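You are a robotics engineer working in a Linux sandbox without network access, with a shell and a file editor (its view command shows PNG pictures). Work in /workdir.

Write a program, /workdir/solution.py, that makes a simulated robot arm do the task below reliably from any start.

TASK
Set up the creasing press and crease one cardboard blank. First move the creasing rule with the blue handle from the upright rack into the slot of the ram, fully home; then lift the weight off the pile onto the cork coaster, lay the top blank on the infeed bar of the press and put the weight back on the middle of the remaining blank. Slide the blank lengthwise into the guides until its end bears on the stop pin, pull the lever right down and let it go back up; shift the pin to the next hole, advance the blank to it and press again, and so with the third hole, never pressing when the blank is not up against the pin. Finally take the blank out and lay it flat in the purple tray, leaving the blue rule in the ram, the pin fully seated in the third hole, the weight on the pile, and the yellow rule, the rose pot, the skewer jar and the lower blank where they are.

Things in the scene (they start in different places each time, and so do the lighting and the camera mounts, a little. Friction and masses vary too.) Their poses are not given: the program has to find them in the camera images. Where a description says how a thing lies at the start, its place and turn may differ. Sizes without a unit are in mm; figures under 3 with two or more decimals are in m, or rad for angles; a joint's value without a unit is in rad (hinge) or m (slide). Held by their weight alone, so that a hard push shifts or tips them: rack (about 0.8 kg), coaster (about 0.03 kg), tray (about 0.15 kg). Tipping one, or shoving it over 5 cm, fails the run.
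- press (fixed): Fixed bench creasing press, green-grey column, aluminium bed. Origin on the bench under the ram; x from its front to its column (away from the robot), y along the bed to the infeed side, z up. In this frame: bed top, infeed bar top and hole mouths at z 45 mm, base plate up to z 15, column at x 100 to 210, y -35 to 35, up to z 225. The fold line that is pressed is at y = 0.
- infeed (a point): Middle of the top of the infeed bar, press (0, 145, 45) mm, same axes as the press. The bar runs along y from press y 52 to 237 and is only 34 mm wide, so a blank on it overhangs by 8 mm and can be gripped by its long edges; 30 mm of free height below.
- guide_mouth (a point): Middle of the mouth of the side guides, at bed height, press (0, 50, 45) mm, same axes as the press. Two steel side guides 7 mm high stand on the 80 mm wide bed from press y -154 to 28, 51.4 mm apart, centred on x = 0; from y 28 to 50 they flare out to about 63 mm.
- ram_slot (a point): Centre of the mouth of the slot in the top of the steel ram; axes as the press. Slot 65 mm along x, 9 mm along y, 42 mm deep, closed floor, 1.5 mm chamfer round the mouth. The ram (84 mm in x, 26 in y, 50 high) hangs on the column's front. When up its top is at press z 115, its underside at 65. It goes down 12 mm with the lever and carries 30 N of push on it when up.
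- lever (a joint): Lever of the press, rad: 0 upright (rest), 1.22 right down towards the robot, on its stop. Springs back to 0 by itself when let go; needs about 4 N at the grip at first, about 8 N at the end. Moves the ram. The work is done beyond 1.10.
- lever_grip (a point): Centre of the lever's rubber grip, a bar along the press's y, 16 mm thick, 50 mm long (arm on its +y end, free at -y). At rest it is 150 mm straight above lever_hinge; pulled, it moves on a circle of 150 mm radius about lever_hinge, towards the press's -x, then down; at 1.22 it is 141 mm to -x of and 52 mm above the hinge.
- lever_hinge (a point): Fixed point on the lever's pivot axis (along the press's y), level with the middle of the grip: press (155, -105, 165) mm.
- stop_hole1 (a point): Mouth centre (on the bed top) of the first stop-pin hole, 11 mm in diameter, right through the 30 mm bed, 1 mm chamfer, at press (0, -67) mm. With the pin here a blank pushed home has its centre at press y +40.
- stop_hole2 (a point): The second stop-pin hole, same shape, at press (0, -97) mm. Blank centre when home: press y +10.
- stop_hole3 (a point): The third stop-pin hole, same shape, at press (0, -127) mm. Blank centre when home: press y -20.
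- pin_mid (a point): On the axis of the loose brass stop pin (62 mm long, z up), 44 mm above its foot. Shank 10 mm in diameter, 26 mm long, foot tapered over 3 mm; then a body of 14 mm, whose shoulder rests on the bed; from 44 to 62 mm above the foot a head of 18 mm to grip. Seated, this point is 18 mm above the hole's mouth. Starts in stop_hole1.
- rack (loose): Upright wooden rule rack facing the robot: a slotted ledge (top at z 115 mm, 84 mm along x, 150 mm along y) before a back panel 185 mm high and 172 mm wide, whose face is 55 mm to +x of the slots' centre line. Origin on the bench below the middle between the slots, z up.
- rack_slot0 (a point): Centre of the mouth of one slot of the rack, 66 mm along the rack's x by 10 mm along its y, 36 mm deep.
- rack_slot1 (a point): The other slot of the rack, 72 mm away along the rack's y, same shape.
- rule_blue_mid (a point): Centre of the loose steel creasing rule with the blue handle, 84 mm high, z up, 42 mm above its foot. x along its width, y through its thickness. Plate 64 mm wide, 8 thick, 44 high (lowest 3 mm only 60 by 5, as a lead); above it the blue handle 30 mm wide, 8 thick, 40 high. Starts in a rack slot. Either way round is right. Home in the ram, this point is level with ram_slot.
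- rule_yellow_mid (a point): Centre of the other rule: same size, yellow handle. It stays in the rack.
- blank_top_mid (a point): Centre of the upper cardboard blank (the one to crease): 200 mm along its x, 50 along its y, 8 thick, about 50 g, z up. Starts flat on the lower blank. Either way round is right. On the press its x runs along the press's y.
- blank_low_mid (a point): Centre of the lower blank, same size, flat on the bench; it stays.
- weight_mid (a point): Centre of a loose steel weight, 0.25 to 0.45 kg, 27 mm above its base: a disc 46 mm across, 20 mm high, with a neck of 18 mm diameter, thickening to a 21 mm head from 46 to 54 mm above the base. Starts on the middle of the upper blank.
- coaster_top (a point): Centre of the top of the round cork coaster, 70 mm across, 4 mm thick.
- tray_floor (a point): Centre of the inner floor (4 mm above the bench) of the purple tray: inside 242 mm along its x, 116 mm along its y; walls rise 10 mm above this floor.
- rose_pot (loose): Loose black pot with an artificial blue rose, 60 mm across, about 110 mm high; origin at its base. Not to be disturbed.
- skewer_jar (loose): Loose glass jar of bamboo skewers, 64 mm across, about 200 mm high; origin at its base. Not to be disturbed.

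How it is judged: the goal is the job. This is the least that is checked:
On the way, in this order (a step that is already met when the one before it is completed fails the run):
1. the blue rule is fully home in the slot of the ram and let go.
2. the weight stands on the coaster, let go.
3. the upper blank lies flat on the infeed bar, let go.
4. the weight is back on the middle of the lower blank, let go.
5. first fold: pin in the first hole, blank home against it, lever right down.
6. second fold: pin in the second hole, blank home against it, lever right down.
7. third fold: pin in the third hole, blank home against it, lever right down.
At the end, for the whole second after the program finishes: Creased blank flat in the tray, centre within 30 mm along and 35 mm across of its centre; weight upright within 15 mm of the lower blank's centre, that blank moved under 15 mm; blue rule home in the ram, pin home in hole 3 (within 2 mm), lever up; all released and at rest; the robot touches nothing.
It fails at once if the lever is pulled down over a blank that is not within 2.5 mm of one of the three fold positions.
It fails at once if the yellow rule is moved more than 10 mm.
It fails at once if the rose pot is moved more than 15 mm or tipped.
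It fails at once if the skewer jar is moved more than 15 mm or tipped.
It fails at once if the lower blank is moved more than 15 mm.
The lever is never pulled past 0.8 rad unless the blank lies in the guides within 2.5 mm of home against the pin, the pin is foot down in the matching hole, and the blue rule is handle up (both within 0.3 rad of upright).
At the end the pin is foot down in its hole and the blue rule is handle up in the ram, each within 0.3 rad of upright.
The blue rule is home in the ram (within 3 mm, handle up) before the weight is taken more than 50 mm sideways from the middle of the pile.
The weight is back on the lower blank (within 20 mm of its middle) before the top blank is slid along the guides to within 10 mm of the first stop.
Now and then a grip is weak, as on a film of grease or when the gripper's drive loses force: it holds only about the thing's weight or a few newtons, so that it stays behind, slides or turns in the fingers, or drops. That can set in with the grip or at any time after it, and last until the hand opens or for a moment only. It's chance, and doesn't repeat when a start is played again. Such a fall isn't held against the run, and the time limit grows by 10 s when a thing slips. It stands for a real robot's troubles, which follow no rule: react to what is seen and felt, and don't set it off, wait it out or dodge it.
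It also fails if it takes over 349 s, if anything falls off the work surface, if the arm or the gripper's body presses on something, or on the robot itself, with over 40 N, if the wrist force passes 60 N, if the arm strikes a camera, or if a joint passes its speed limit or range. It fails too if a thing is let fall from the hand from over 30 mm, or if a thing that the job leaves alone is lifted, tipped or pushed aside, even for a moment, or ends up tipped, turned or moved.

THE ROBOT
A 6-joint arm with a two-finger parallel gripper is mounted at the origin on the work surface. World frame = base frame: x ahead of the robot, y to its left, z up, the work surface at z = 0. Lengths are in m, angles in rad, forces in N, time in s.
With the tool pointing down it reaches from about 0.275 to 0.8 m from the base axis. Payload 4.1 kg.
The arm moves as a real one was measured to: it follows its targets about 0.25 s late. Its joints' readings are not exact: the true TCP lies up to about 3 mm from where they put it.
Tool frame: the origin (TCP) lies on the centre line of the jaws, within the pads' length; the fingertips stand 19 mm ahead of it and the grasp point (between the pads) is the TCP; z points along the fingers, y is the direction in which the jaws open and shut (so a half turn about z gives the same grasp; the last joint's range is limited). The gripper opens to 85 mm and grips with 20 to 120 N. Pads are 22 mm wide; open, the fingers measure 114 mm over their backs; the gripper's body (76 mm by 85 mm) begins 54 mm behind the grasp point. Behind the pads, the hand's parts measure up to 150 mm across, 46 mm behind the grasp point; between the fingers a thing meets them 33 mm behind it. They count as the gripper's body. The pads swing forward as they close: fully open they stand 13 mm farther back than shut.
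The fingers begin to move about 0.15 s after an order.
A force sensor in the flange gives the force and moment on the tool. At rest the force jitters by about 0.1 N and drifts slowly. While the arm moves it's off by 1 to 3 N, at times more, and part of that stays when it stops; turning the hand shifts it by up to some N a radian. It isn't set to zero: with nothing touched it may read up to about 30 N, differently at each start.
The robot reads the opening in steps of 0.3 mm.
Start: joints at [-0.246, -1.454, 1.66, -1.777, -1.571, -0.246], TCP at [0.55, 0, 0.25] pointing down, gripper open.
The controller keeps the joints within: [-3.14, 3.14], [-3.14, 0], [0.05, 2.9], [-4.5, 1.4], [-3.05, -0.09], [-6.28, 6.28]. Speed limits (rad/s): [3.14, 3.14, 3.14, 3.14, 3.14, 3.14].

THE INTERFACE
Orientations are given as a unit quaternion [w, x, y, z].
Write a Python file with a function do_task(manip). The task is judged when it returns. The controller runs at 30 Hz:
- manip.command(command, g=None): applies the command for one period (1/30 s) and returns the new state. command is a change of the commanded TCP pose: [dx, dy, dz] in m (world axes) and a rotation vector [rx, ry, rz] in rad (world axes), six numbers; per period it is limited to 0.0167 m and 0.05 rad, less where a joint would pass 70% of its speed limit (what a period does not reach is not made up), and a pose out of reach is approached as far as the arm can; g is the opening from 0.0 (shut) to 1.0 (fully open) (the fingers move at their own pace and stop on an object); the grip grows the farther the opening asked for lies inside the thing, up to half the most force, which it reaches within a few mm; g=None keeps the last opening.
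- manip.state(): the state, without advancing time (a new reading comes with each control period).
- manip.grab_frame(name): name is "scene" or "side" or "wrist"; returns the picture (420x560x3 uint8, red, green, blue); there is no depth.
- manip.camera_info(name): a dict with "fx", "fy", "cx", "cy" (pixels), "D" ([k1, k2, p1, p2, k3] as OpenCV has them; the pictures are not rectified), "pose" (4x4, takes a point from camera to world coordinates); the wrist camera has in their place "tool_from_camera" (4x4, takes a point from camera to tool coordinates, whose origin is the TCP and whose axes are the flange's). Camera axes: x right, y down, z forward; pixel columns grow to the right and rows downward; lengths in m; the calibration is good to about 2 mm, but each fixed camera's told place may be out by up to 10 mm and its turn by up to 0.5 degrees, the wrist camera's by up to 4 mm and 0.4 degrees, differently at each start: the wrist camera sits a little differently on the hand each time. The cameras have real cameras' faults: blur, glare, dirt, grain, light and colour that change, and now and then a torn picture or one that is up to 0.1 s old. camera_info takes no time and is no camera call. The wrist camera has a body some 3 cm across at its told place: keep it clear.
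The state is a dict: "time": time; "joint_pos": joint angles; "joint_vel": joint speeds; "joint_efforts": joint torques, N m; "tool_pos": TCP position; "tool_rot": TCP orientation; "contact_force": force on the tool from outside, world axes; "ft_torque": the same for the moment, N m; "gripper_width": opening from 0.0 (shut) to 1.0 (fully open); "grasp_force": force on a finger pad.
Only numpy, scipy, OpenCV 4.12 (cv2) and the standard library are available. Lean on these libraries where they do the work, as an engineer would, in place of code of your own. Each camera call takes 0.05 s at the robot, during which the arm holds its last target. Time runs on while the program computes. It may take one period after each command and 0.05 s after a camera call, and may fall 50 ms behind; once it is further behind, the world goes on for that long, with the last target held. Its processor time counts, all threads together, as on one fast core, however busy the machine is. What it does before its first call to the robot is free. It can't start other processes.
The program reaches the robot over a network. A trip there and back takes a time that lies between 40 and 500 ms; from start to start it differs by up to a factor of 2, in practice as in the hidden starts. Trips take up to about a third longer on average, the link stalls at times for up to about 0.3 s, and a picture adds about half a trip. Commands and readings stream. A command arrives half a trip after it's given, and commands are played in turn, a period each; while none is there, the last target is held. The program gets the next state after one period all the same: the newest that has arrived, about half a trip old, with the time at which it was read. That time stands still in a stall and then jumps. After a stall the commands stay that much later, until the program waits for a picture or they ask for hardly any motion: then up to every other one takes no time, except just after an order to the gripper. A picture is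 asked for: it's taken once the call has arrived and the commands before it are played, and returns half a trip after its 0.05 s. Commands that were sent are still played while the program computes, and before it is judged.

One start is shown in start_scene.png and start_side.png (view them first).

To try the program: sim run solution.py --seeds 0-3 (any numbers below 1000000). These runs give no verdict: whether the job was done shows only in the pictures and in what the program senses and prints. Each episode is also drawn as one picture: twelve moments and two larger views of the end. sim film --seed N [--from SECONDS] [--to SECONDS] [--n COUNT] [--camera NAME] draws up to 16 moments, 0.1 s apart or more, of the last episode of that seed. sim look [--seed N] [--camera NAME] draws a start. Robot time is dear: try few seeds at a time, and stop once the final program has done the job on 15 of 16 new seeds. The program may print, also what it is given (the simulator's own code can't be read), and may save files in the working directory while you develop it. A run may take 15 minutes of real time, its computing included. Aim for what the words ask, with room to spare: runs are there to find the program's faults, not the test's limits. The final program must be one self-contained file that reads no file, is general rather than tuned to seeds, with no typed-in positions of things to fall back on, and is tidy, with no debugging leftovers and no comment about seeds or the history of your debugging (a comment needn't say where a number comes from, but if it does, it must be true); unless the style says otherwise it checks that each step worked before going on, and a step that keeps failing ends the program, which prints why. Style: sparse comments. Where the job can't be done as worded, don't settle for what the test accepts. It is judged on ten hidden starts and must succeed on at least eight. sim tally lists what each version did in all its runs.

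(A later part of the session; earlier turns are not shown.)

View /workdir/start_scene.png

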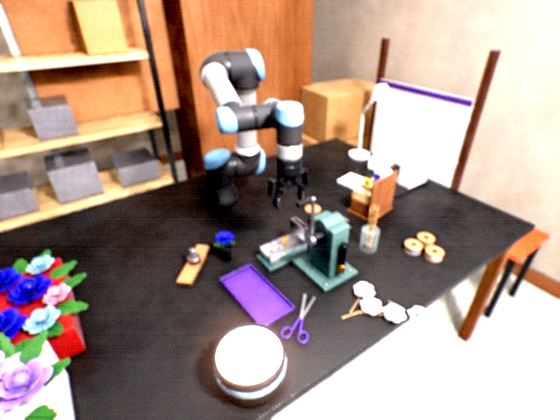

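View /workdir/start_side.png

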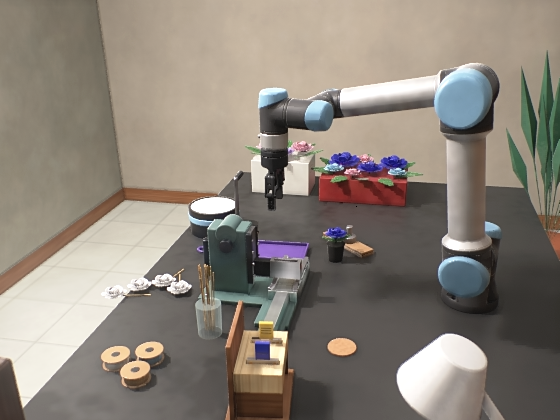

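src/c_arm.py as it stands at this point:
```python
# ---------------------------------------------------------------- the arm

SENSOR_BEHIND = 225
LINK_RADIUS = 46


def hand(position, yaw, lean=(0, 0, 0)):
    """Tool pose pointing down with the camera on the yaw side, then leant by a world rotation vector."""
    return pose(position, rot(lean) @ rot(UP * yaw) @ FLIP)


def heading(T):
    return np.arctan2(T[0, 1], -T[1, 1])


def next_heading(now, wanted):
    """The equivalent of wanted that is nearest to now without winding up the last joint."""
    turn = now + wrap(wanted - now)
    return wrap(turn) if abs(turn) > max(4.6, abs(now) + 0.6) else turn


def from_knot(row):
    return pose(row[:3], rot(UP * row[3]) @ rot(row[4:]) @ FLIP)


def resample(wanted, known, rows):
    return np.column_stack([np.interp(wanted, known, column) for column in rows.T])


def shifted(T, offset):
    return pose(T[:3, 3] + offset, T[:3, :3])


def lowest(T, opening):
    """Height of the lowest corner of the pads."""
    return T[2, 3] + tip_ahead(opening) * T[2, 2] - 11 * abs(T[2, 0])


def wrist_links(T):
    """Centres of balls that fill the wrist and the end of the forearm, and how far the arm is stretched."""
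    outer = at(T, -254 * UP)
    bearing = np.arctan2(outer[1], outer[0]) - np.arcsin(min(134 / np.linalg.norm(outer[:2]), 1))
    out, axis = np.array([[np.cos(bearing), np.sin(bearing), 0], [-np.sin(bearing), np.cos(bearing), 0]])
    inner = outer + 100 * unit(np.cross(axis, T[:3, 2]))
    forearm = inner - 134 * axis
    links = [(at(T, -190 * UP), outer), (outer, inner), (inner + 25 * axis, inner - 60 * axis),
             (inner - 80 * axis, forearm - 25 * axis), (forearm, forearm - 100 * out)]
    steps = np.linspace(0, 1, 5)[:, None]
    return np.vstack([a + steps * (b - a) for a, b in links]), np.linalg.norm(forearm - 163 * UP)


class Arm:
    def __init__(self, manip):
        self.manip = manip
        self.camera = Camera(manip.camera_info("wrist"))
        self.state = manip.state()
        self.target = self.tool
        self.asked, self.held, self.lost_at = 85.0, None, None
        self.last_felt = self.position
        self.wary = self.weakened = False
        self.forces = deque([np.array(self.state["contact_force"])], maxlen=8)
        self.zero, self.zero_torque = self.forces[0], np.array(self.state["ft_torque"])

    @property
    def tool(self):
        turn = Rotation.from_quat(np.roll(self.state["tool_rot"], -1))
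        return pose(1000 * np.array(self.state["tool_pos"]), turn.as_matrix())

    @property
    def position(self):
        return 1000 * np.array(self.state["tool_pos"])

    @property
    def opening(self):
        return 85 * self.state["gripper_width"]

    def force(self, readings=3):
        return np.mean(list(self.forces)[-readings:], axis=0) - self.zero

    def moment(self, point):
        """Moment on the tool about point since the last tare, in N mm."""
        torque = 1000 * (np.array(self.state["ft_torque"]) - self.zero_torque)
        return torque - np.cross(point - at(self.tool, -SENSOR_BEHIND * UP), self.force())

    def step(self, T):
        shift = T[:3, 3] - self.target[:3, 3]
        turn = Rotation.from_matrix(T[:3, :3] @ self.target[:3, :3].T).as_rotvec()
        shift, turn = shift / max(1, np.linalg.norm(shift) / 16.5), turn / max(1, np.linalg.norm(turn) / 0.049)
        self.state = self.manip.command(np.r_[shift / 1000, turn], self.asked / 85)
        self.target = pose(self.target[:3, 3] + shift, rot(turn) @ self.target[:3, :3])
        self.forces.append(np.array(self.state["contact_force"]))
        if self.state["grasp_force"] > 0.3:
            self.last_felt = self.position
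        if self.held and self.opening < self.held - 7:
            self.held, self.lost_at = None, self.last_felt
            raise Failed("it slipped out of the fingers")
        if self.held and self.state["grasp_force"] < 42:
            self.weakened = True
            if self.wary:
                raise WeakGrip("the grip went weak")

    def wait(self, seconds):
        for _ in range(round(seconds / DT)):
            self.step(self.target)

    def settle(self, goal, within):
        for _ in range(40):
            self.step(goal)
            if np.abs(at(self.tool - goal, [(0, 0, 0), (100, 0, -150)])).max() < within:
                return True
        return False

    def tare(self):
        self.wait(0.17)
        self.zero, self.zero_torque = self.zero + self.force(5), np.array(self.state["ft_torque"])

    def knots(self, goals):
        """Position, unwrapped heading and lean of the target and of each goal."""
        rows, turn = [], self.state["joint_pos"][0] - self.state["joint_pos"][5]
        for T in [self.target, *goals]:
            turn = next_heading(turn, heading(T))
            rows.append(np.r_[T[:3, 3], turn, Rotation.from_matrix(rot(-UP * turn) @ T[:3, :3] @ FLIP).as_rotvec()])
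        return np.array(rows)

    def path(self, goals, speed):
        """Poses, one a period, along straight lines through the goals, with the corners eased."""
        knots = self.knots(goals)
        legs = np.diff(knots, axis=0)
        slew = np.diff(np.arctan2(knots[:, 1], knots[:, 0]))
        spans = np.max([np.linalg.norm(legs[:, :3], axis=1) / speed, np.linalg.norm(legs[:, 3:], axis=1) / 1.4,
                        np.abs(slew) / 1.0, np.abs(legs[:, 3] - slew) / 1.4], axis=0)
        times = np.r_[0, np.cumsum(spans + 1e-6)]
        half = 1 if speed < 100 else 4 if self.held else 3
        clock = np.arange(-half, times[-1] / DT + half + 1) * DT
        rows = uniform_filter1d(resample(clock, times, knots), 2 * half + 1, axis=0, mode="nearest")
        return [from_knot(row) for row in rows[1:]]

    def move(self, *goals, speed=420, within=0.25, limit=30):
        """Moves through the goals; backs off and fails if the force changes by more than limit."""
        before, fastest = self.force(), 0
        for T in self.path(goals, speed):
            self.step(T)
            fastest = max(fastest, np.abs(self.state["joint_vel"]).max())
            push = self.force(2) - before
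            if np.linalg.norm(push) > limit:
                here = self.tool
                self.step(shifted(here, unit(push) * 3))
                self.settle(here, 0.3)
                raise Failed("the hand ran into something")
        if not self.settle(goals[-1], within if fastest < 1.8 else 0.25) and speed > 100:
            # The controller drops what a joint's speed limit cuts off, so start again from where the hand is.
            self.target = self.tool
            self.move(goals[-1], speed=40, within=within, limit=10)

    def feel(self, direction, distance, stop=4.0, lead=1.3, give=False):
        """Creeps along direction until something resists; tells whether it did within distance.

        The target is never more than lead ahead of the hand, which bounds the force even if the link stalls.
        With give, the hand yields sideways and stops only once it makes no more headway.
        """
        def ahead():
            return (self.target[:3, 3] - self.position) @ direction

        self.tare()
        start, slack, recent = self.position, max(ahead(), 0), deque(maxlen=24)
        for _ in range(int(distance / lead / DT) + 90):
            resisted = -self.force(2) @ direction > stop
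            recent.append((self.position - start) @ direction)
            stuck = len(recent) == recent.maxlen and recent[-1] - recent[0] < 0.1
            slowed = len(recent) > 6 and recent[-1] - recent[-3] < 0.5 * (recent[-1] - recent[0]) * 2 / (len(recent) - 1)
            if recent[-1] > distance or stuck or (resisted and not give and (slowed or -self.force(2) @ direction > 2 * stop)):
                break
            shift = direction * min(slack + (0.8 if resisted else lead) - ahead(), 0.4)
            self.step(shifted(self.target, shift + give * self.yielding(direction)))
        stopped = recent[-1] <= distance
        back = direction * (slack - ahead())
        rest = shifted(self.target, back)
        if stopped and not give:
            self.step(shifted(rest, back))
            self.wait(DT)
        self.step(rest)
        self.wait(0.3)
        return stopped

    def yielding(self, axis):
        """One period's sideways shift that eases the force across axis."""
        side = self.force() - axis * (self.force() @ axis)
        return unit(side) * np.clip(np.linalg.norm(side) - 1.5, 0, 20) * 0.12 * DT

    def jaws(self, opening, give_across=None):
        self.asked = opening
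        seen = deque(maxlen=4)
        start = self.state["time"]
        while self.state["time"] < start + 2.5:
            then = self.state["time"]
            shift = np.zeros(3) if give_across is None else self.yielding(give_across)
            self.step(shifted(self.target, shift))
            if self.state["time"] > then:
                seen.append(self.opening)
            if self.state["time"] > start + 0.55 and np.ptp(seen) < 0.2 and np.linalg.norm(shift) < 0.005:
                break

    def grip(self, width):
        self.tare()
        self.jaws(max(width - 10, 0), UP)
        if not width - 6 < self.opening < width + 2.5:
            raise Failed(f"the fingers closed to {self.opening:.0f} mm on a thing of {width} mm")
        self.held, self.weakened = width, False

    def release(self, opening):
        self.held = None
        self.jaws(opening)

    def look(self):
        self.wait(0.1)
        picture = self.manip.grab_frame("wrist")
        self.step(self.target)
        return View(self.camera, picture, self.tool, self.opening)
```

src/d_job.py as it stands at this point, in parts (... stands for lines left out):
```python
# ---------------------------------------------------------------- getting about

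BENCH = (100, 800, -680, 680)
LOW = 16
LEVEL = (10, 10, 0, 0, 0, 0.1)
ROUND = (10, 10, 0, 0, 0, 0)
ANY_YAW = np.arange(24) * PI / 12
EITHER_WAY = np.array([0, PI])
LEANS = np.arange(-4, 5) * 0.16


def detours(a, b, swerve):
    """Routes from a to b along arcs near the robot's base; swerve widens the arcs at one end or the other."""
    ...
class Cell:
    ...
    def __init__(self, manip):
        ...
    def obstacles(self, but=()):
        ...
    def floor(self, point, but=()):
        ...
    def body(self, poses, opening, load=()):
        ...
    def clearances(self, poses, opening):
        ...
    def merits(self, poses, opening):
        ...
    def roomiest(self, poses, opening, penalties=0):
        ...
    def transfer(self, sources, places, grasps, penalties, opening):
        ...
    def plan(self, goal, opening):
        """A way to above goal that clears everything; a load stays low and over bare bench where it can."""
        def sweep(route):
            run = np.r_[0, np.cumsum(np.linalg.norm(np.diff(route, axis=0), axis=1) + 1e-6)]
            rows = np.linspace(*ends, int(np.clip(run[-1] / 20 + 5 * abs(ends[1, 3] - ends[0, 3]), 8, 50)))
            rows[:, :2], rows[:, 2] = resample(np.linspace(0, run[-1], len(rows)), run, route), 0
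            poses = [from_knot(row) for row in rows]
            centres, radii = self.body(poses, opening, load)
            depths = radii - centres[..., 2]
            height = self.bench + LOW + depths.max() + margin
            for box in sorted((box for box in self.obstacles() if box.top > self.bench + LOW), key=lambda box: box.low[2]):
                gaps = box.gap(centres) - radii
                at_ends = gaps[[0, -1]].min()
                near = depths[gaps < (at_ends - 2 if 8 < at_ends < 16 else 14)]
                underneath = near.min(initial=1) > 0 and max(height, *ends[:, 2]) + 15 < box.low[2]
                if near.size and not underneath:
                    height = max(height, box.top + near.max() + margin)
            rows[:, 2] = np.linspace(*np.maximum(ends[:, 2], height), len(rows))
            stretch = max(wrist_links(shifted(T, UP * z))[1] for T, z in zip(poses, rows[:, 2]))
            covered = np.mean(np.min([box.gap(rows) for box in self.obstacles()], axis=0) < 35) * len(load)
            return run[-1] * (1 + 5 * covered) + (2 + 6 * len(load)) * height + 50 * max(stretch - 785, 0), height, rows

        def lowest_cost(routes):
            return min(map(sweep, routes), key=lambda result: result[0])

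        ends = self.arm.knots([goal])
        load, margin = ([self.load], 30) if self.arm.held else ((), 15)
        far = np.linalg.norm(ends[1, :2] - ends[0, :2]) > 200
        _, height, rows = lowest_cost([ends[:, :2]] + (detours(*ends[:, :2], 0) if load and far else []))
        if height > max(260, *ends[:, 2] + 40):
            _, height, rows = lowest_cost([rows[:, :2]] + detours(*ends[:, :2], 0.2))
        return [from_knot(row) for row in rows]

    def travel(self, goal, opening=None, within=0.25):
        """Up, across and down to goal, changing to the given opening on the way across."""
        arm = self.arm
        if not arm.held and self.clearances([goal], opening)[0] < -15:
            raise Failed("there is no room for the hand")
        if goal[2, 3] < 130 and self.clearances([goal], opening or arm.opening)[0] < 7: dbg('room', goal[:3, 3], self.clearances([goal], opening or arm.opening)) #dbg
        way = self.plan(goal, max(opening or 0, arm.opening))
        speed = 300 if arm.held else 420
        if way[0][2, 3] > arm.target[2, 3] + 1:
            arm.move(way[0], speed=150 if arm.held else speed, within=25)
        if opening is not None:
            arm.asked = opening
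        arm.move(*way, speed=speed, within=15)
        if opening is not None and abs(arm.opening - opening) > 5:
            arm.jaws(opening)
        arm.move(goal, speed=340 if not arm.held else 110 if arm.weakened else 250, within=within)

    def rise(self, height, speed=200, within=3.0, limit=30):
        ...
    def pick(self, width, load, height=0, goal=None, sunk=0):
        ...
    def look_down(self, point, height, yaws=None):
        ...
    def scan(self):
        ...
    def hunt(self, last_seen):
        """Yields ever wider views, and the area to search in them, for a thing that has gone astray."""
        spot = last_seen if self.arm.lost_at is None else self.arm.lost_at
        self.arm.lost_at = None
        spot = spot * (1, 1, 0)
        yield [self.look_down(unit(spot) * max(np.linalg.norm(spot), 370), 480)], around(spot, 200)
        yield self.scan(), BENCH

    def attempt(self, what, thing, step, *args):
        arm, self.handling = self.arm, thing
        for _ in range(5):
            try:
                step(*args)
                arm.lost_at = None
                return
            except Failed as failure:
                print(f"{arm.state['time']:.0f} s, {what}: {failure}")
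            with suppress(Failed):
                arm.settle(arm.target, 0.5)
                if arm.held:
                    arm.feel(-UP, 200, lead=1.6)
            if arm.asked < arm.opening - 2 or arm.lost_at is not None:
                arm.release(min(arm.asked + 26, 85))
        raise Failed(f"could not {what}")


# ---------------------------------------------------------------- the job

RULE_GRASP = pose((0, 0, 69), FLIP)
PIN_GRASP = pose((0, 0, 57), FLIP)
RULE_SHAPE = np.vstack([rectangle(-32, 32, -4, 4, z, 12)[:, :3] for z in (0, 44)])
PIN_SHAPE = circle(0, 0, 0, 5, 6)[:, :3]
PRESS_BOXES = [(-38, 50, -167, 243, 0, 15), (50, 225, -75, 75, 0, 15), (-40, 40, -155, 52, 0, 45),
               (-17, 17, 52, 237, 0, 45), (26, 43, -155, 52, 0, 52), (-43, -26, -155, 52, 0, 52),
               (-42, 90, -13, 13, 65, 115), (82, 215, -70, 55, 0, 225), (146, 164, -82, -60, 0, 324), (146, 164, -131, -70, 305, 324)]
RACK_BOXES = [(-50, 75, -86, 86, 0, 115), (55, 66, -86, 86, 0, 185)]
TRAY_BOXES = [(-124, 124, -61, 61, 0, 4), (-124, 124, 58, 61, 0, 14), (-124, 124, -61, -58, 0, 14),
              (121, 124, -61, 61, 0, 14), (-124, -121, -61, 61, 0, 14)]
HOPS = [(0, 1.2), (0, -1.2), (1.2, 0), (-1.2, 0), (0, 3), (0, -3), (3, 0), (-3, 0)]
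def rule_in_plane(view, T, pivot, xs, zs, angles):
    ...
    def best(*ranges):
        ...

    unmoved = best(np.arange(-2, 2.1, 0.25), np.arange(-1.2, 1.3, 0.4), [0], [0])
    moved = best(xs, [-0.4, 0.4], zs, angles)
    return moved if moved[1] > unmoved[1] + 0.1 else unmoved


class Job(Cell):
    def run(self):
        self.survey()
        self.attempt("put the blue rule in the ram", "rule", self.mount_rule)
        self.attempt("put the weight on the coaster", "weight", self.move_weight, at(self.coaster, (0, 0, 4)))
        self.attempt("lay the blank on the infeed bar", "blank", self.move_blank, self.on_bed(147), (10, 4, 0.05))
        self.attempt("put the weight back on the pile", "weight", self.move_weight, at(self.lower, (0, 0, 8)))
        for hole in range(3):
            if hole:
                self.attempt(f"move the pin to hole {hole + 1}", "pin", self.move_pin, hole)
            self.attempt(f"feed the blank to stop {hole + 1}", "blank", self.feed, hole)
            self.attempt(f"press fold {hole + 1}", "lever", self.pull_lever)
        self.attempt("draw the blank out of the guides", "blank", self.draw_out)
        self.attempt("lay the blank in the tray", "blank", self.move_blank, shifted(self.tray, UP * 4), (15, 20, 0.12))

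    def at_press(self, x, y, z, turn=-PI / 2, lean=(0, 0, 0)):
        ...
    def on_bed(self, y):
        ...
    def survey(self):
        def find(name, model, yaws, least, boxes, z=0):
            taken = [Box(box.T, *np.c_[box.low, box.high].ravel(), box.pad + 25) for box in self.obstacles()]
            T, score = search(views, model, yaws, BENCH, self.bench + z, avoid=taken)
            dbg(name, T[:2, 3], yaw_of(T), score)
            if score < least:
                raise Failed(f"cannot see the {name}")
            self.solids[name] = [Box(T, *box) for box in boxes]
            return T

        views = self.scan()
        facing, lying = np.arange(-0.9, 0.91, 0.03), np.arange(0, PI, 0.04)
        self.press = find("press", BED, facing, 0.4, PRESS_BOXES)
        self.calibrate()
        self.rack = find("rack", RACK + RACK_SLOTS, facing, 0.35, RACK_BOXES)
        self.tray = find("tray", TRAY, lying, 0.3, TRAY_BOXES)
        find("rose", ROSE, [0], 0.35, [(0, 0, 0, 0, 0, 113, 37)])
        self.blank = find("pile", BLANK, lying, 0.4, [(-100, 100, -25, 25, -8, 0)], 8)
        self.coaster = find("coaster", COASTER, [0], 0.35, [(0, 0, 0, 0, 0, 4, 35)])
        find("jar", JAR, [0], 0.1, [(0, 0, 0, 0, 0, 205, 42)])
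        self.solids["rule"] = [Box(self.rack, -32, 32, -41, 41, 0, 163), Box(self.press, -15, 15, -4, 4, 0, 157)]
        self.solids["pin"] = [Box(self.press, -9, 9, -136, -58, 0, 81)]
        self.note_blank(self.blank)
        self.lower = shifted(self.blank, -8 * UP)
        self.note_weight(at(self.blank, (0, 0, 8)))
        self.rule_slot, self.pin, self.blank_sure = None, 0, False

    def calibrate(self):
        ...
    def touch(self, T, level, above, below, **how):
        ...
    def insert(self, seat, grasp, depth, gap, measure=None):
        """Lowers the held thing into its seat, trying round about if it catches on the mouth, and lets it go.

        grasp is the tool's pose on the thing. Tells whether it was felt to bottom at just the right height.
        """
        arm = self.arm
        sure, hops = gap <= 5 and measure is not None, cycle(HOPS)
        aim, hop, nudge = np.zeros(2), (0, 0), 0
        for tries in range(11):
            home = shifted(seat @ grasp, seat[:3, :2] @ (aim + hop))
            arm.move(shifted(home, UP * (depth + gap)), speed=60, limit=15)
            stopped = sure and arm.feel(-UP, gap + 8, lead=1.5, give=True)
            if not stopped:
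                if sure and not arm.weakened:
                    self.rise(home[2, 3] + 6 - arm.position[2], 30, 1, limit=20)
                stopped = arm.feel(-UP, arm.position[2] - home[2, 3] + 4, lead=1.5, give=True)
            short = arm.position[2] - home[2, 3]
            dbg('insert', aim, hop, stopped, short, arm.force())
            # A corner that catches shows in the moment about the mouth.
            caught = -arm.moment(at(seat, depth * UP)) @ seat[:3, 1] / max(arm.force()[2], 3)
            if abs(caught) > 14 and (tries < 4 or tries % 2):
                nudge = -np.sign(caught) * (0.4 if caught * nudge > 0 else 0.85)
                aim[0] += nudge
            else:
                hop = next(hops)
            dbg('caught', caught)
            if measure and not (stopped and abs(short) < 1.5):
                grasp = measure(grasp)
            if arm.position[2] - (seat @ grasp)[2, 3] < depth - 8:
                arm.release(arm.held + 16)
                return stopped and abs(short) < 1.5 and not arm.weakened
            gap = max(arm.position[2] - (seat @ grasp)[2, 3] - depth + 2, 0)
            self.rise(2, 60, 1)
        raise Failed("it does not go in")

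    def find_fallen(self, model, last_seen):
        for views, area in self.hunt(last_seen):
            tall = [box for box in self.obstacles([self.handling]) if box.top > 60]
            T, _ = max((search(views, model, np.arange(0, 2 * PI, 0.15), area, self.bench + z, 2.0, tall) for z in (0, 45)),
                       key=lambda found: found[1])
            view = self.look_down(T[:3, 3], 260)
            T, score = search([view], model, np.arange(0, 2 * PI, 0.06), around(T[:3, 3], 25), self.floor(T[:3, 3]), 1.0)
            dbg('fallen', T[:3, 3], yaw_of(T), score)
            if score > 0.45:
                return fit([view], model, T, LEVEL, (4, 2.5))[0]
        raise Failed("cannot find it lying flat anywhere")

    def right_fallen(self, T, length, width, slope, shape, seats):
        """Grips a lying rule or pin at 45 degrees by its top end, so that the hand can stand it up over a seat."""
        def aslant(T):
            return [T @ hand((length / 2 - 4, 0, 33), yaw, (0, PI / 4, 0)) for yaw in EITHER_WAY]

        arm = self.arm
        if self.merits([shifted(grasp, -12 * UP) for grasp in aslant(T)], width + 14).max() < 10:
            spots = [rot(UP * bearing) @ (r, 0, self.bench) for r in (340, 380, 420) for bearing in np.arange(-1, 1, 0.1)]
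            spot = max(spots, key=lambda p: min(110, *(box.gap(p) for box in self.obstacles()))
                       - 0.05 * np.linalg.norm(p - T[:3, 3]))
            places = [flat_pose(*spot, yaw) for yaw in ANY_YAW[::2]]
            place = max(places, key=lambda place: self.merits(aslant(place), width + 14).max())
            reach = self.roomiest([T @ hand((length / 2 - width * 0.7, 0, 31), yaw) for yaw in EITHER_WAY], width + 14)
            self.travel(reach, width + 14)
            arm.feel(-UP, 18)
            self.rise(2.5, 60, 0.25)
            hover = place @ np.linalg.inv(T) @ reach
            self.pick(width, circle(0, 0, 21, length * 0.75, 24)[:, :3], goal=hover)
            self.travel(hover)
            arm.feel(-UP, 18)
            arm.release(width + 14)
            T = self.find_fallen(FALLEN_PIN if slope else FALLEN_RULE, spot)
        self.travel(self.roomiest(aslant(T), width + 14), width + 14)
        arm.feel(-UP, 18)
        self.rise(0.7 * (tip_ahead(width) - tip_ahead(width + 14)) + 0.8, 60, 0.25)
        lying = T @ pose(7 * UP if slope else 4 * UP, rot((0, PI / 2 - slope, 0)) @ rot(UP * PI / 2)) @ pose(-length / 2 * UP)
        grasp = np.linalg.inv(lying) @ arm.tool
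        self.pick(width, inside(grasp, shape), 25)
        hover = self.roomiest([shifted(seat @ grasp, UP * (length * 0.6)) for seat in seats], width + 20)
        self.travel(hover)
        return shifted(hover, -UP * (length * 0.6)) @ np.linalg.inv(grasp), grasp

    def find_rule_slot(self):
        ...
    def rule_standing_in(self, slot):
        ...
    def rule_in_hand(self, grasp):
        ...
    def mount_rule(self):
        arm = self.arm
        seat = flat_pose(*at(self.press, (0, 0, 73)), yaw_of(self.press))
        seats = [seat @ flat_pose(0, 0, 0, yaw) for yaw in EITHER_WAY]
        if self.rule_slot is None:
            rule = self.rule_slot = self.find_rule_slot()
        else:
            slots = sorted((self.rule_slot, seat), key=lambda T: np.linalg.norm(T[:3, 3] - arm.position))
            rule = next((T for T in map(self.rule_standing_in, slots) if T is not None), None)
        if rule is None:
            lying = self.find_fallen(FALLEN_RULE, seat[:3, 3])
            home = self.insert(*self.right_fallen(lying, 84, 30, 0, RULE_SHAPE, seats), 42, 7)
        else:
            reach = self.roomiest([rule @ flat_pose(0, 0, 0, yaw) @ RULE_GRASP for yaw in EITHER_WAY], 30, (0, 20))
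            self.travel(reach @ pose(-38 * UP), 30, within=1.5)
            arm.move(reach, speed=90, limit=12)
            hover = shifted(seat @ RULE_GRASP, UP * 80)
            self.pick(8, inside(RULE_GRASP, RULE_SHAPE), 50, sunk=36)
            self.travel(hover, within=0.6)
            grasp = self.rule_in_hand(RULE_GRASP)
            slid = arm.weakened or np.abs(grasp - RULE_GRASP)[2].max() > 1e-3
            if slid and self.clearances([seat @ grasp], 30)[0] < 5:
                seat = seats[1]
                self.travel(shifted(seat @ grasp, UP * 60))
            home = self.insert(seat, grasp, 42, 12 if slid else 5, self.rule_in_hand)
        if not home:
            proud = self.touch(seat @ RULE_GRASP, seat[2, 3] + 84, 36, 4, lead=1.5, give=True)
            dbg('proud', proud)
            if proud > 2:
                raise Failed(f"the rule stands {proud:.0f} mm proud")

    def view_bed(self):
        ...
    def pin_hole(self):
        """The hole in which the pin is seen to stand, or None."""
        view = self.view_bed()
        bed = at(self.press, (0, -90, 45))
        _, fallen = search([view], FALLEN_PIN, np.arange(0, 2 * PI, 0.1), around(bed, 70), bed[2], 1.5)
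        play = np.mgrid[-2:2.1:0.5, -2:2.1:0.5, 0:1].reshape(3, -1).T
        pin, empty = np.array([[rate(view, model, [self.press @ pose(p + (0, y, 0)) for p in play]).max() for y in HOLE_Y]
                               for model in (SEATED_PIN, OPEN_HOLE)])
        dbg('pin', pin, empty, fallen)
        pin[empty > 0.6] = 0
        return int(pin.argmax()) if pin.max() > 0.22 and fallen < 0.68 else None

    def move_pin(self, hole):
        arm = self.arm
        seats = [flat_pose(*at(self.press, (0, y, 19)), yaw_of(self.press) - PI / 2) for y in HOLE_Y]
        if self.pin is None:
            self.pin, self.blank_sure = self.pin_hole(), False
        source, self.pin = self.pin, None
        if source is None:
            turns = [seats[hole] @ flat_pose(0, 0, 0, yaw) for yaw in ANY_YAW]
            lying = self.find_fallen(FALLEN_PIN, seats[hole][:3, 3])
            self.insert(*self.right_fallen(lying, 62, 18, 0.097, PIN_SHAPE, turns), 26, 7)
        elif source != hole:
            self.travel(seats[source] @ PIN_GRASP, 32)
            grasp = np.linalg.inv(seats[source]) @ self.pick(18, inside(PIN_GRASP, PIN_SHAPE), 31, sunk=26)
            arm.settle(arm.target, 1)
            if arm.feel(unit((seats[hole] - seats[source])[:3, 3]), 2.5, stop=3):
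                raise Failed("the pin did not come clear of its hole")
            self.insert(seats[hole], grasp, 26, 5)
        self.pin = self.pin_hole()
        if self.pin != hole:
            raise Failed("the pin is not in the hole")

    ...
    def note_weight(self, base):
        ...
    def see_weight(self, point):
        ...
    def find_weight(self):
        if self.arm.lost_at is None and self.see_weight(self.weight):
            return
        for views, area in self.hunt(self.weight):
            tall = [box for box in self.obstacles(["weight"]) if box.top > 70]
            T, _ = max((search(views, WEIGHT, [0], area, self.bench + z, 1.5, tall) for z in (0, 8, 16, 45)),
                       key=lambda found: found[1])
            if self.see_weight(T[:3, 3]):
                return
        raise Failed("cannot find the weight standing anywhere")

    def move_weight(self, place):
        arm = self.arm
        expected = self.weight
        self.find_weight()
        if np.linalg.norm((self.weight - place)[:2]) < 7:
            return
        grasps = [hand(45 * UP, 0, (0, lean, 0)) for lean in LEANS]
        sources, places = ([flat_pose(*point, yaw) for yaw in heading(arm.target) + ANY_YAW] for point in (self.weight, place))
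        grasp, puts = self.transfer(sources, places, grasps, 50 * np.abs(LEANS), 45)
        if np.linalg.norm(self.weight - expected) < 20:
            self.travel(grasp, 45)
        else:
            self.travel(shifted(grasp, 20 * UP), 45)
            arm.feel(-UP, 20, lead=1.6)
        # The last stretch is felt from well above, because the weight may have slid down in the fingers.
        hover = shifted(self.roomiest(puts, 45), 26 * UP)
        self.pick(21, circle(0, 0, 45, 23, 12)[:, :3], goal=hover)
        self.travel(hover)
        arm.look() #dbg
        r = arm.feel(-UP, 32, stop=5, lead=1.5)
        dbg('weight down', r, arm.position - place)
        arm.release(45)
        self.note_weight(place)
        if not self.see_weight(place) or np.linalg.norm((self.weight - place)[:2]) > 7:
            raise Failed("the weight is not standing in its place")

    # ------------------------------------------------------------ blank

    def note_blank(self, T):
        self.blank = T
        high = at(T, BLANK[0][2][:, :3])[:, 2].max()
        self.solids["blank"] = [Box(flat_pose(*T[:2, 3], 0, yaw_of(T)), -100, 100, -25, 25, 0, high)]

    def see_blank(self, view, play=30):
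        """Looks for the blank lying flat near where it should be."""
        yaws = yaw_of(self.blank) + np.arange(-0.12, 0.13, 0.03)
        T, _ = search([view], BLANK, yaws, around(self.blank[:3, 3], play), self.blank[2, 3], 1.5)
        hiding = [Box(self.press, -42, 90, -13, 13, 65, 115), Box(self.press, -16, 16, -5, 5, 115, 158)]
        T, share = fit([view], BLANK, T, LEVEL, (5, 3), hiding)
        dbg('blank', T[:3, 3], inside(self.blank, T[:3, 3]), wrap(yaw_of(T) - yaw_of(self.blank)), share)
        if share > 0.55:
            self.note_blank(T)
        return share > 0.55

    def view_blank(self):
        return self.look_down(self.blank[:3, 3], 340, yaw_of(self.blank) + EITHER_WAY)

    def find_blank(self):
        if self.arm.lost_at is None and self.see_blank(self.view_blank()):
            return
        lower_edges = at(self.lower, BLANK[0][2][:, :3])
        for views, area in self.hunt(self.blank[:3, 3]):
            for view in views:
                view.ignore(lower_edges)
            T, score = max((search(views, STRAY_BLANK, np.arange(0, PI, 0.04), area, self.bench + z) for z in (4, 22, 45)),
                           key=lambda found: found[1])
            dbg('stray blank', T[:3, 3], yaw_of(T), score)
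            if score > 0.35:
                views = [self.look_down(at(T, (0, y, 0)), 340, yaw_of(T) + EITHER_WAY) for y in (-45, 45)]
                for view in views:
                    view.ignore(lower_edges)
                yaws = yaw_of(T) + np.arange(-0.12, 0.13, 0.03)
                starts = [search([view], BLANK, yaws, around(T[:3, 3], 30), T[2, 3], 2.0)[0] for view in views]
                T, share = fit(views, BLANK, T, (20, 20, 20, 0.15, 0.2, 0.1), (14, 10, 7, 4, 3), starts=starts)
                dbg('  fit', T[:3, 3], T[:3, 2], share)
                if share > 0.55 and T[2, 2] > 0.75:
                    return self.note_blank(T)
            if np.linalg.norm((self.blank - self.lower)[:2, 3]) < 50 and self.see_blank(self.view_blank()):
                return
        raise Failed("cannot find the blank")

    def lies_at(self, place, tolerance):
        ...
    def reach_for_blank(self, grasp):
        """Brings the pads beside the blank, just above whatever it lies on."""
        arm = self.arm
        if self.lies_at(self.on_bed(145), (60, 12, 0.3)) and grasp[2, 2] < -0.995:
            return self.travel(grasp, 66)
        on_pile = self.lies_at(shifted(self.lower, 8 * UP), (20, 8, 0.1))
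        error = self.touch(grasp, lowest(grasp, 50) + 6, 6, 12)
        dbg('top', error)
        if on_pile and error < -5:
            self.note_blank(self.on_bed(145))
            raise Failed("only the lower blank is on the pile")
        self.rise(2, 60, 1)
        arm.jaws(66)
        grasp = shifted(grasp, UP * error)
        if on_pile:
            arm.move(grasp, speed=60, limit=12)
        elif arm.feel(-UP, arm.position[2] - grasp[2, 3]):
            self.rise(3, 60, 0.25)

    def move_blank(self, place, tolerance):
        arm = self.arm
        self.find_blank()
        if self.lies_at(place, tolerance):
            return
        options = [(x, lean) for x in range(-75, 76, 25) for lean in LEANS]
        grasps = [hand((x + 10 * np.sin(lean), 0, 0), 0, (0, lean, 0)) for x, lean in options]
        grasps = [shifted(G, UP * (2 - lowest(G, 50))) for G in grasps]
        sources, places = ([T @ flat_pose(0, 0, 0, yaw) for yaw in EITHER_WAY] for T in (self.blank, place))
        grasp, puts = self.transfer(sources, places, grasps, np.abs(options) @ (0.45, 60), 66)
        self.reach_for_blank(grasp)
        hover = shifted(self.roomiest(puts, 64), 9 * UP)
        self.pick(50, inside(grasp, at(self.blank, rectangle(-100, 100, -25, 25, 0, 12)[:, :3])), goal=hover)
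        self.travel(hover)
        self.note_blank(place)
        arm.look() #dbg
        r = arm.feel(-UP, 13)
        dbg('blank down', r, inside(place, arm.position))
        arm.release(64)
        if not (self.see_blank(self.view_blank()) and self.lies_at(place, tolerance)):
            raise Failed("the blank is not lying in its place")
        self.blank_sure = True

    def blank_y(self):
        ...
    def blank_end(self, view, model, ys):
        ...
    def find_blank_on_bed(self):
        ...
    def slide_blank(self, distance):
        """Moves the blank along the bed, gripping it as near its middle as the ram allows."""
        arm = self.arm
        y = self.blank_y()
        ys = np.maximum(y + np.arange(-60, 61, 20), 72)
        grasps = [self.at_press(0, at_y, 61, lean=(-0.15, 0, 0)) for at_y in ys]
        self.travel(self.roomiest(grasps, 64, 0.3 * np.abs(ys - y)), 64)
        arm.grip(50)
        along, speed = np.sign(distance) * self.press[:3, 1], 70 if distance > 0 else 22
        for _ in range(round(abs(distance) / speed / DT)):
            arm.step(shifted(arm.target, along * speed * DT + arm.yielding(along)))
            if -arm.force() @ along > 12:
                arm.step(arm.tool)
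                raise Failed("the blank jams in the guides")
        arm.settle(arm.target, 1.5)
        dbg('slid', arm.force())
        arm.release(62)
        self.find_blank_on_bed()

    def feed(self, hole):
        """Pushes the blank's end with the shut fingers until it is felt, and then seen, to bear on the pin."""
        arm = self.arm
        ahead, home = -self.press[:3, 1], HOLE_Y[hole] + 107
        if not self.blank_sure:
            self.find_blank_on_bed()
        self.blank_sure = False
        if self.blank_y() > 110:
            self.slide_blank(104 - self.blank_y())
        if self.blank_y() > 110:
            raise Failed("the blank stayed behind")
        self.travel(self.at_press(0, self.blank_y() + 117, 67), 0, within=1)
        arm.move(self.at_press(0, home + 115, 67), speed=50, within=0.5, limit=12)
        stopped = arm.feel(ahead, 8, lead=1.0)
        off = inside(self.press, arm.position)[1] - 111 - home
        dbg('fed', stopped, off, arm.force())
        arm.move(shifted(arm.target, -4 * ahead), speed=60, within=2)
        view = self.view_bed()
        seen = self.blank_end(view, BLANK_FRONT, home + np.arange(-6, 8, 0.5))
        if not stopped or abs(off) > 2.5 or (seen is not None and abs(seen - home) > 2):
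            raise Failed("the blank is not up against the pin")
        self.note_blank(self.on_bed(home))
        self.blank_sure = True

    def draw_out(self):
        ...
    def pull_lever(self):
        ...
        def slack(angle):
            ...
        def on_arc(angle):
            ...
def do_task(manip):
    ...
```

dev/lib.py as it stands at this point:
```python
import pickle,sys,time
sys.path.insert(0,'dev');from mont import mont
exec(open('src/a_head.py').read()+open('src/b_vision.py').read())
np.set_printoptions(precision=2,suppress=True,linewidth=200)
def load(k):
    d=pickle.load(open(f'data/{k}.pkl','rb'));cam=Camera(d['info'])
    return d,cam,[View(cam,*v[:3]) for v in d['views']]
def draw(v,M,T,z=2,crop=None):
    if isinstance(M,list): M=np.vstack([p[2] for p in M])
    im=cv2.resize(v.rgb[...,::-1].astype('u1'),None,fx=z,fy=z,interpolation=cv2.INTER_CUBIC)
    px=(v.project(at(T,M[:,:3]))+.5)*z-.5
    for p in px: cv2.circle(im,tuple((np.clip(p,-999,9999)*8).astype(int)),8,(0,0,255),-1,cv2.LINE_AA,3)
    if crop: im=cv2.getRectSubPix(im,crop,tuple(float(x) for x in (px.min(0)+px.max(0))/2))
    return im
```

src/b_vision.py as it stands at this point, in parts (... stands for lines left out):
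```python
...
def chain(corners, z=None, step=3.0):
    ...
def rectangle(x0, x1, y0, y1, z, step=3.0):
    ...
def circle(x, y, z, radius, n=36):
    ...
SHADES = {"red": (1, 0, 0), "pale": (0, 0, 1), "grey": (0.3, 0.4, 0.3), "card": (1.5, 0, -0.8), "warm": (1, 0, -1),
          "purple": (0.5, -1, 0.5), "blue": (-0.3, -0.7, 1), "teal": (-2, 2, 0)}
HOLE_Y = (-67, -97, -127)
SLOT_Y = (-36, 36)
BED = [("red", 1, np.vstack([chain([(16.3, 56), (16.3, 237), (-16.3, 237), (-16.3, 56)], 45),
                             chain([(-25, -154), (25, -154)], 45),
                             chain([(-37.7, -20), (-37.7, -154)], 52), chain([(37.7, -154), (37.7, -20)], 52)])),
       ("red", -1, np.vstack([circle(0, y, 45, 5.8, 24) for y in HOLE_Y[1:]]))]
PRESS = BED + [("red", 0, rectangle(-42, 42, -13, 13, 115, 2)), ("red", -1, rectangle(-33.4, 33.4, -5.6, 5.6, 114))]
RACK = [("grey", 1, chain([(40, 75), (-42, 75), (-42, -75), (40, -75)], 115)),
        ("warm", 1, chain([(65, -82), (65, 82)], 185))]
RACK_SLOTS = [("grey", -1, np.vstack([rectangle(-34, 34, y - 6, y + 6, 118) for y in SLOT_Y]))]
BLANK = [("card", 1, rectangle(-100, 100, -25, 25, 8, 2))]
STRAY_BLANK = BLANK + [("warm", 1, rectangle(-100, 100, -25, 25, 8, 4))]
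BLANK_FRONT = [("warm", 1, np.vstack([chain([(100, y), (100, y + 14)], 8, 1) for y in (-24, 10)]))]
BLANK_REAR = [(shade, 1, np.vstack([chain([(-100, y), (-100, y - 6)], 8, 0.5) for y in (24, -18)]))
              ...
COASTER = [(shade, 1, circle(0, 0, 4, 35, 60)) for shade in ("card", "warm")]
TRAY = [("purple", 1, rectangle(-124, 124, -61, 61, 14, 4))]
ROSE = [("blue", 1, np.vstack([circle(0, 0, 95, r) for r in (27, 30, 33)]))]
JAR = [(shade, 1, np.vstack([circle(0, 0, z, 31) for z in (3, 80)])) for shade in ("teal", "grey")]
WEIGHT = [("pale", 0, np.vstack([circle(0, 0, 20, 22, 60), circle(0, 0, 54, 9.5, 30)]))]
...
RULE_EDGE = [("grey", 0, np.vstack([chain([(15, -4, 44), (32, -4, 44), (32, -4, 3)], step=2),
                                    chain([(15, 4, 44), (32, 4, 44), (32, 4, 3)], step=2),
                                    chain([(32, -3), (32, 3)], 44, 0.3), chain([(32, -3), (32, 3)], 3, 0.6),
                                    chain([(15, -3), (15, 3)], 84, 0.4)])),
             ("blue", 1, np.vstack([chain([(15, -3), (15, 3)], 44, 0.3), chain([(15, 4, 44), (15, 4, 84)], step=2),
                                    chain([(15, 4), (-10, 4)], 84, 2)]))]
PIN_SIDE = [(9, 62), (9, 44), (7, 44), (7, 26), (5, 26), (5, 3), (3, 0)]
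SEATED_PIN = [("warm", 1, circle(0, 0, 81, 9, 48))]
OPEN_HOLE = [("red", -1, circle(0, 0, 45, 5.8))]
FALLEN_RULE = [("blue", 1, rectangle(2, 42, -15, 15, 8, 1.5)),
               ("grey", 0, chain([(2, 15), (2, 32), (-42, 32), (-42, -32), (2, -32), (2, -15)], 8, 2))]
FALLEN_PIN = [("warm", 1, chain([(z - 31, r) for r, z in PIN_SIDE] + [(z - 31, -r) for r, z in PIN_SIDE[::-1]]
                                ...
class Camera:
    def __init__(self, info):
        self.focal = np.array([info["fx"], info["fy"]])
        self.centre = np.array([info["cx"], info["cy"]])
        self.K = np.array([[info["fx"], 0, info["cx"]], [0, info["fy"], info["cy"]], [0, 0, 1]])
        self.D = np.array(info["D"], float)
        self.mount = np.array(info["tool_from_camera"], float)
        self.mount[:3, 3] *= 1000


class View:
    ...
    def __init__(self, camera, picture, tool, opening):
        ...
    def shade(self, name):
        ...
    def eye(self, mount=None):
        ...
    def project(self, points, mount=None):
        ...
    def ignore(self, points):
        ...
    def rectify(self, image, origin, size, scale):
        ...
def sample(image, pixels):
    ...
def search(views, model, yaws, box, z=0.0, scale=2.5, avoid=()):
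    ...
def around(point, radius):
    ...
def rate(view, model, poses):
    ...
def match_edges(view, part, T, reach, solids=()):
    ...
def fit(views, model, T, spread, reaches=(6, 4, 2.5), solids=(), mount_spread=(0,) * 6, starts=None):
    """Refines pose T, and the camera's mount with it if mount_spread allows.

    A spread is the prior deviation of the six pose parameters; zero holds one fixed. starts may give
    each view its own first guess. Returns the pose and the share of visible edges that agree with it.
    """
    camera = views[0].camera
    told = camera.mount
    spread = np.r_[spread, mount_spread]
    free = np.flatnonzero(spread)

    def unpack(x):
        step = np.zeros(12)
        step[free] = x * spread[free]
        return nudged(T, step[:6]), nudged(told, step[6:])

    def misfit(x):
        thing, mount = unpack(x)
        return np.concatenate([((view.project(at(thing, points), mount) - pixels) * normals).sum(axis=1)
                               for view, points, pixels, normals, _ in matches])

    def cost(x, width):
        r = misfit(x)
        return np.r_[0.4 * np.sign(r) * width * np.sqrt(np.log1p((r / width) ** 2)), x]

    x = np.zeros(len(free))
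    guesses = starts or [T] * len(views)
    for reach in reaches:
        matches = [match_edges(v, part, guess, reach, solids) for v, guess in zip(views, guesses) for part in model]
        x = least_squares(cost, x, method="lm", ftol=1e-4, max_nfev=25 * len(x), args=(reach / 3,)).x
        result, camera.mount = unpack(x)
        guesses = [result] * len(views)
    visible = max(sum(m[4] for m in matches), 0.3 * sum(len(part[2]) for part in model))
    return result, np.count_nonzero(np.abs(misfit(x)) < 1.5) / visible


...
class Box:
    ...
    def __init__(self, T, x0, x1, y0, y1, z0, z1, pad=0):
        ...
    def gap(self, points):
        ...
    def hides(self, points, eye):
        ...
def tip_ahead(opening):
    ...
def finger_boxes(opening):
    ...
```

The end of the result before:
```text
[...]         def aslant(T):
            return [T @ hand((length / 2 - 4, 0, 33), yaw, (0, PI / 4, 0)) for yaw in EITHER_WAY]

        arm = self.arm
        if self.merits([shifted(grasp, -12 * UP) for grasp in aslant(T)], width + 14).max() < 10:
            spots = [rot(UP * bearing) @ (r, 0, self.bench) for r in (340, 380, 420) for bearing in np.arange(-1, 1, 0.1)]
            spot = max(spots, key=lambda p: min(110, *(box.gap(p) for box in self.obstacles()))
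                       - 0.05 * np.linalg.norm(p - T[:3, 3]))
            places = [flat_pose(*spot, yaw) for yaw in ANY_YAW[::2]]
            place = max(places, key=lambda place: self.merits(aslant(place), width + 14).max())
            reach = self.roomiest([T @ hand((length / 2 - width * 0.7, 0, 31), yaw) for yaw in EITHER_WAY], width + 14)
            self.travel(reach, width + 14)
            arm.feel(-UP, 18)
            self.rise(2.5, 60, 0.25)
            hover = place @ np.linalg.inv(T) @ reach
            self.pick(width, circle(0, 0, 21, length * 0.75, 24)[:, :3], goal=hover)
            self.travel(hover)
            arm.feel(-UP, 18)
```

```bash
cd /workdir; python3 - <<'E'
exec(open('dev/ed.py').read())
e=Ed('src/c_arm.py')
e.span('        start, slack, recent =','            shift = direction * min','''        start, slack, recent = self.position, max(ahead(), 0), deque(maxlen=24)
        then, deadline = -1, self.state["time"] + distance / lead + 4
        while self.state["time"] < deadline:
            if self.state["time"] > then:
                recent.append((self.position - start) @ direction)
            then, resistance = self.state["time"], -self.force(2) @ direction
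            steps = np.diff(recent)
            stuck = len(recent) == recent.maxlen and steps.sum() < 0.1
            slowed = len(steps) > 5 and steps[-2:].mean() < 0.5 * steps.mean()
            touching = resistance > (stop if slowed else 2 * stop)
            if recent[-1] > distance or stuck or (touching and not give):
                break
''').r('0.8 if resisted else','0.8 if resistance > stop else')
e.r('''        start = self.state["time"]
        while self.state["time"] < start + 2.5:''','''        start, before = self.state["time"], self.opening
        while self.state["time"] < start + 2.5:''')
e.r('''            if self.state["time"] > start + 0.55 and np.ptp(seen) < 0.2 and np.linalg.norm(shift) < 0.005:''','''            due = self.state["time"] > start + (0.55 if abs(self.opening - before) > 2 else 1.2)
            if due and np.ptp(seen) < 0.2 and np.linalg.norm(shift) < 0.005:''')
e.r('''class Arm:
''','''class Arm:
    """Motion and touch. held is the width of the gripped thing; while wary, a weak grip interrupts the motion."""

''')
e.w()
e=Ed('src/d_job.py')
e.r('ROUND = (10, 10, 0, 0, 0, 0)\n','')
e.r('''            for box in sorted((box for box in self.obstacles() if box.top > self.bench + LOW), key=lambda box: box.low[2]):''','''            for box in tall:''')
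e.r('''        far = np.linalg''','''        tall = sorted((box for box in self.obstacles() if box.top > self.bench + LOW), key=lambda box: box.low[2])
        far = np.linalg''')
e.r('np.arange(-60, 61, 20), 72)','np.arange(-60, 61, 20), 72 - min(distance, 0))')
e.r('if score > 0.45:\n                return fit','if score > 0.58:\n                return fit')
e.r('''            T, _ = max((search(views, model, np.arange(0, 2 * PI, 0.15), area, self.bench + z, 2.0, tall) for z in (0, 45)),
                       key=lambda found: found[1])
            view = self.look_down(T[:3, 3], 260)
            T, score = search([view], model, np.arange(0, 2 * PI, 0.06), around(T[:3, 3], 25), self.floor(T[:3, 3]), 1.0)
''','''            T, _ = self.search_levels(views, model, np.arange(0, 2 * PI, 0.15), area, (0, 45), 2.0, tall)
            spot = T[:3, 3]
            view = self.look_down(spot, 260)
            T, score = search([view], model, np.arange(0, 2 * PI, 0.06), around(spot, 25), self.floor(spot), 1.0)
''')
e.r('''            T, _ = max((search(views, WEIGHT, [0], area, self.bench + z, 1.5, tall) for z in (0, 8, 16, 45)),
                       key=lambda found: found[1])
''','''            T, _ = self.search_levels(views, WEIGHT, [0], area, (0, 8, 16, 45), 1.5, tall)
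''')
e.r('''            T, score = max((search(views, STRAY_BLANK, np.arange(0, PI, 0.04), area, self.bench + z) for z in (4, 22, 45)),
                           key=lambda found: found[1])
''','''            T, score = self.search_levels(views, STRAY_BLANK, np.arange(0, PI, 0.04), area, (4, 22, 45), 2.5)
''')
e.r('''    def attempt(self''','''    def search_levels(self, views, model, yaws, area, levels, scale, avoid=()):
        return max((search(views, model, yaws, area, self.bench + z, scale, avoid) for z in levels),
                   key=lambda found: found[1])

    def attempt(self''')
e.r('''        arm, self.handling = self.arm, thing
''','''        """Runs a step until it works; after a failure whatever is held is set down and let go."""
        arm, self.handling = self.arm, thing
''')
e.r('''    def run(self):
        self.survey()
''','''    def __init__(self, manip):
        super().__init__(manip)
        self.press = self.rack = self.rule_slot = self.tray = self.coaster = None
        self.blank = self.lower = self.weight = None
        self.pin = 0
        self.blank_sure = self.blank_moved = False

    def run(self):
        self.attempt("map the bench", None, self.survey)
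''').r('        self.rule_slot, self.pin, self.blank_sure = None, 0, False\n','')
e.r('        views = self.scan()\n        facing','        self.solids, self.arm.camera.mount = {}, self.arm.camera.told\n        views = self.scan()\n        facing')
e.r('''        if self.lies_at(place, tolerance):
            return
''','''        if self.lies_at(place, tolerance):
            return
        if not self.blank_moved:
            self.lower, self.blank_moved = shifted(self.blank, -8 * UP), True
''')
e.r('''        if on_pile:
            arm.move(grasp, speed=60, limit=12)
        elif arm.feel(-UP, arm.position[2] - grasp[2, 3]):
            self.rise(3, 60, 0.25)
''','''        if arm.feel(-UP, arm.position[2] - grasp[2, 3] - 0.5):
            grasp = shifted(arm.target, 3 * UP)
        arm.move(grasp, speed=60)
''')
e.r('''        source, self.pin = self.pin, None
''','''        source, self.pin, seated = self.pin, None, False
''').r('''            self.insert(seats[hole], grasp, 26, 5)
        self.pin = self.pin_hole()''','''            seated = self.insert(seats[hole], grasp, 26, 5)
        self.pin = hole if seated else self.pin_hole()''')
e.r('50, sunk=36)','50, hover, sunk=36)')
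e.r('''        pin, empty = np.array([[rate(view, model, [self.press @ pose(p + (0, y, 0)) for p in play]).max() for y in HOLE_Y]
                               for model in (SEATED_PIN, OPEN_HOLE)])''','''        poses = [self.press @ pose(p + (0, y, 0)) for y in HOLE_Y for p in play]
        pin, empty = (rate(view, model, poses).reshape(3, -1).max(axis=1) for model in (SEATED_PIN, OPEN_HOLE))''')
e.r('''        sources, places = ([flat_pose(*point, yaw) for yaw in heading(arm.target) + ANY_YAW] for point in (self.weight, place))''','''        yaws = heading(arm.target) + ANY_YAW
        sources, places = ([flat_pose(*point, yaw) for yaw in yaws] for point in (self.weight, place))''')
e.r('225), (146, 164, -82','225),\n               (146, 164, -82')
e.r('''        lying = T @ pose(7 * UP if slope else 4 * UP, rot((0, PI / 2 - slope, 0)) @ rot(UP * PI / 2)) @ pose(-length / 2 * UP)
        grasp = np.linalg.inv(lying) @ arm.tool''','''        middle = T @ pose(7 * UP if slope else 4 * UP, rot((0, PI / 2 - slope, 0)) @ rot(UP * PI / 2))
        grasp = np.linalg.inv(middle @ pose(-length / 2 * UP)) @ arm.tool''')
e.r('def right_fallen(self, T, length, width, slope, shape, seats):','def right_fallen(self, part, seats):')
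e.r('''        arm = self.arm
        if self.merits([shifted(grasp, -12''','''        arm, length, width = self.arm, part.length, part.width
        T = self.find_fallen(part.model, seats[0][:3, 3])
        if self.merits([shifted(grasp, -12''')
e.r('''            spots = [rot(''','''            # Too cramped for that: first carry it, still lying, to a clear spot.
            spots = [rot(''').r('rot(UP * bearing) @ (r, 0, self.bench) for r in (340, 380, 420) for bearing in','rot(UP * a) @ (r, 0, self.bench) for r in (340, 380, 420) for a in')
e.r('FALLEN_PIN if slope else FALLEN_RULE','part.model').r('7 * UP if slope else 4 * UP, rot((0, PI / 2 - slope, 0))','part.height * UP, rot((0, PI / 2 - part.slope, 0))').r('inside(grasp, shape)','inside(grasp, part.shape)')
e.r('''            lying = self.find_fallen(FALLEN_RULE, seat[:3, 3])
''','').r('(lying, 84, 30, 0, RULE_SHAPE, seats)','(LYING_RULE, seats)')
e.r('''            lying = self.find_fallen(FALLEN_PIN, seats[hole][:3, 3])
''','').r('(lying, 62, 18, 0.097, PIN_SHAPE, turns)','(LYING_PIN, turns)')
e.r('PRESS_BOXES = [','''Lying = namedtuple("Lying", "model shape length width height slope")
LYING_RULE = Lying(FALLEN_RULE, RULE_SHAPE, 84, 30, 4, 0)
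LYING_PIN = Lying(FALLEN_PIN, PIN_SHAPE, 62, 18, 7, 0.097)
PRESS_BOXES = [''')
e.r('def see_blank(self, view, play=30):','def see_blank(self):').r('around(self.blank[:3, 3], play)','around(self.blank[:3, 3], 30)')
e.r('''should be."""
        yaws = yaw_of(self.blank)''','''should be."""
        view = self.look_down(self.blank[:3, 3], 340, yaw_of(self.blank) + EITHER_WAY)
        yaws = yaw_of(self.blank)''').span('    def view_blank','    def find_blank(','')
e.s=e.s.replace('self.see_blank(self.view_blank())','self.see_blank()')
e.r('until it is felt, and then seen, to bear on the pin.','until it is felt to bear on the pin, then looks for a gap.')
e.w()
e=Ed('src/b_vision.py').r('''        self.mount = np.array(info["tool_from_camera"], float)
        self.mount[:3, 3] *= 1000
''','''        self.told = np.array(info["tool_from_camera"], float)
        self.told[:3, 3] *= 1000
        self.mount = self.told
''').r('told = camera.mount','prior = camera.mount').r('nudged(told,','nudged(prior,').w()
E
cat > dev/build.sh <<'E'
cd /workdir; cat src/*.py > /tmp/p.py
grep -v -e '^ *dbg(' -e '#dbg$' /tmp/p.py | sed 's/^\( *\)r = arm.feel/\1arm.feel/' > solution.py
python3 -m py_compile solution.py; awk 'length>120{print FILENAME": "FNR}' solution.py; wc -l solution.py; grep -n dbg solution.py
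E
bash dev/build.sh; . dev/fn.sh
inj 16 '[[8,1,2.6,.1,8.6]]' rule '[]'
inj 17 '[[8,1,0.0,4,0],[50,1,1.3,.6,64]]' 'infeed' '["rule"]'
```

```text
solution.py: 1008
1312 solution.py
seed 16: stopped at 0.00 s: the program stopped with an error, or used up its computing time (0.0 s)
  peaks (forces smoothed over 0.04 s; joint_speed as a share of its limit): {'wrist_N': 0.0, 'joint_speed': 0.0}
  printed:
    Traceback (most recent call last):
      File "/workdir/dev/logged_16.py", line 805, in <module>
        Lying = namedtuple("Lying", "model shape length width height slope")
                ^^^^^^^^^^
    NameError: name 'namedtuple' is not defined
1 run
seed 17: stopped at 0.00 s: the program stopped with an error, or used up its computing time (0.0 s)
  peaks (forces smoothed over 0.04 s; joint_speed as a share of its limit): {'wrist_N': 0.0, 'joint_speed': 0.0}
  printed:
    Traceback (most recent call last):
      File "/workdir/dev/logged_17.py", line 805, in <module>
        Lying = namedtuple("Lying", "model shape length width height slope")
                ^^^^^^^^^^
    NameError: name 'namedtuple' is not defined
1 run
```

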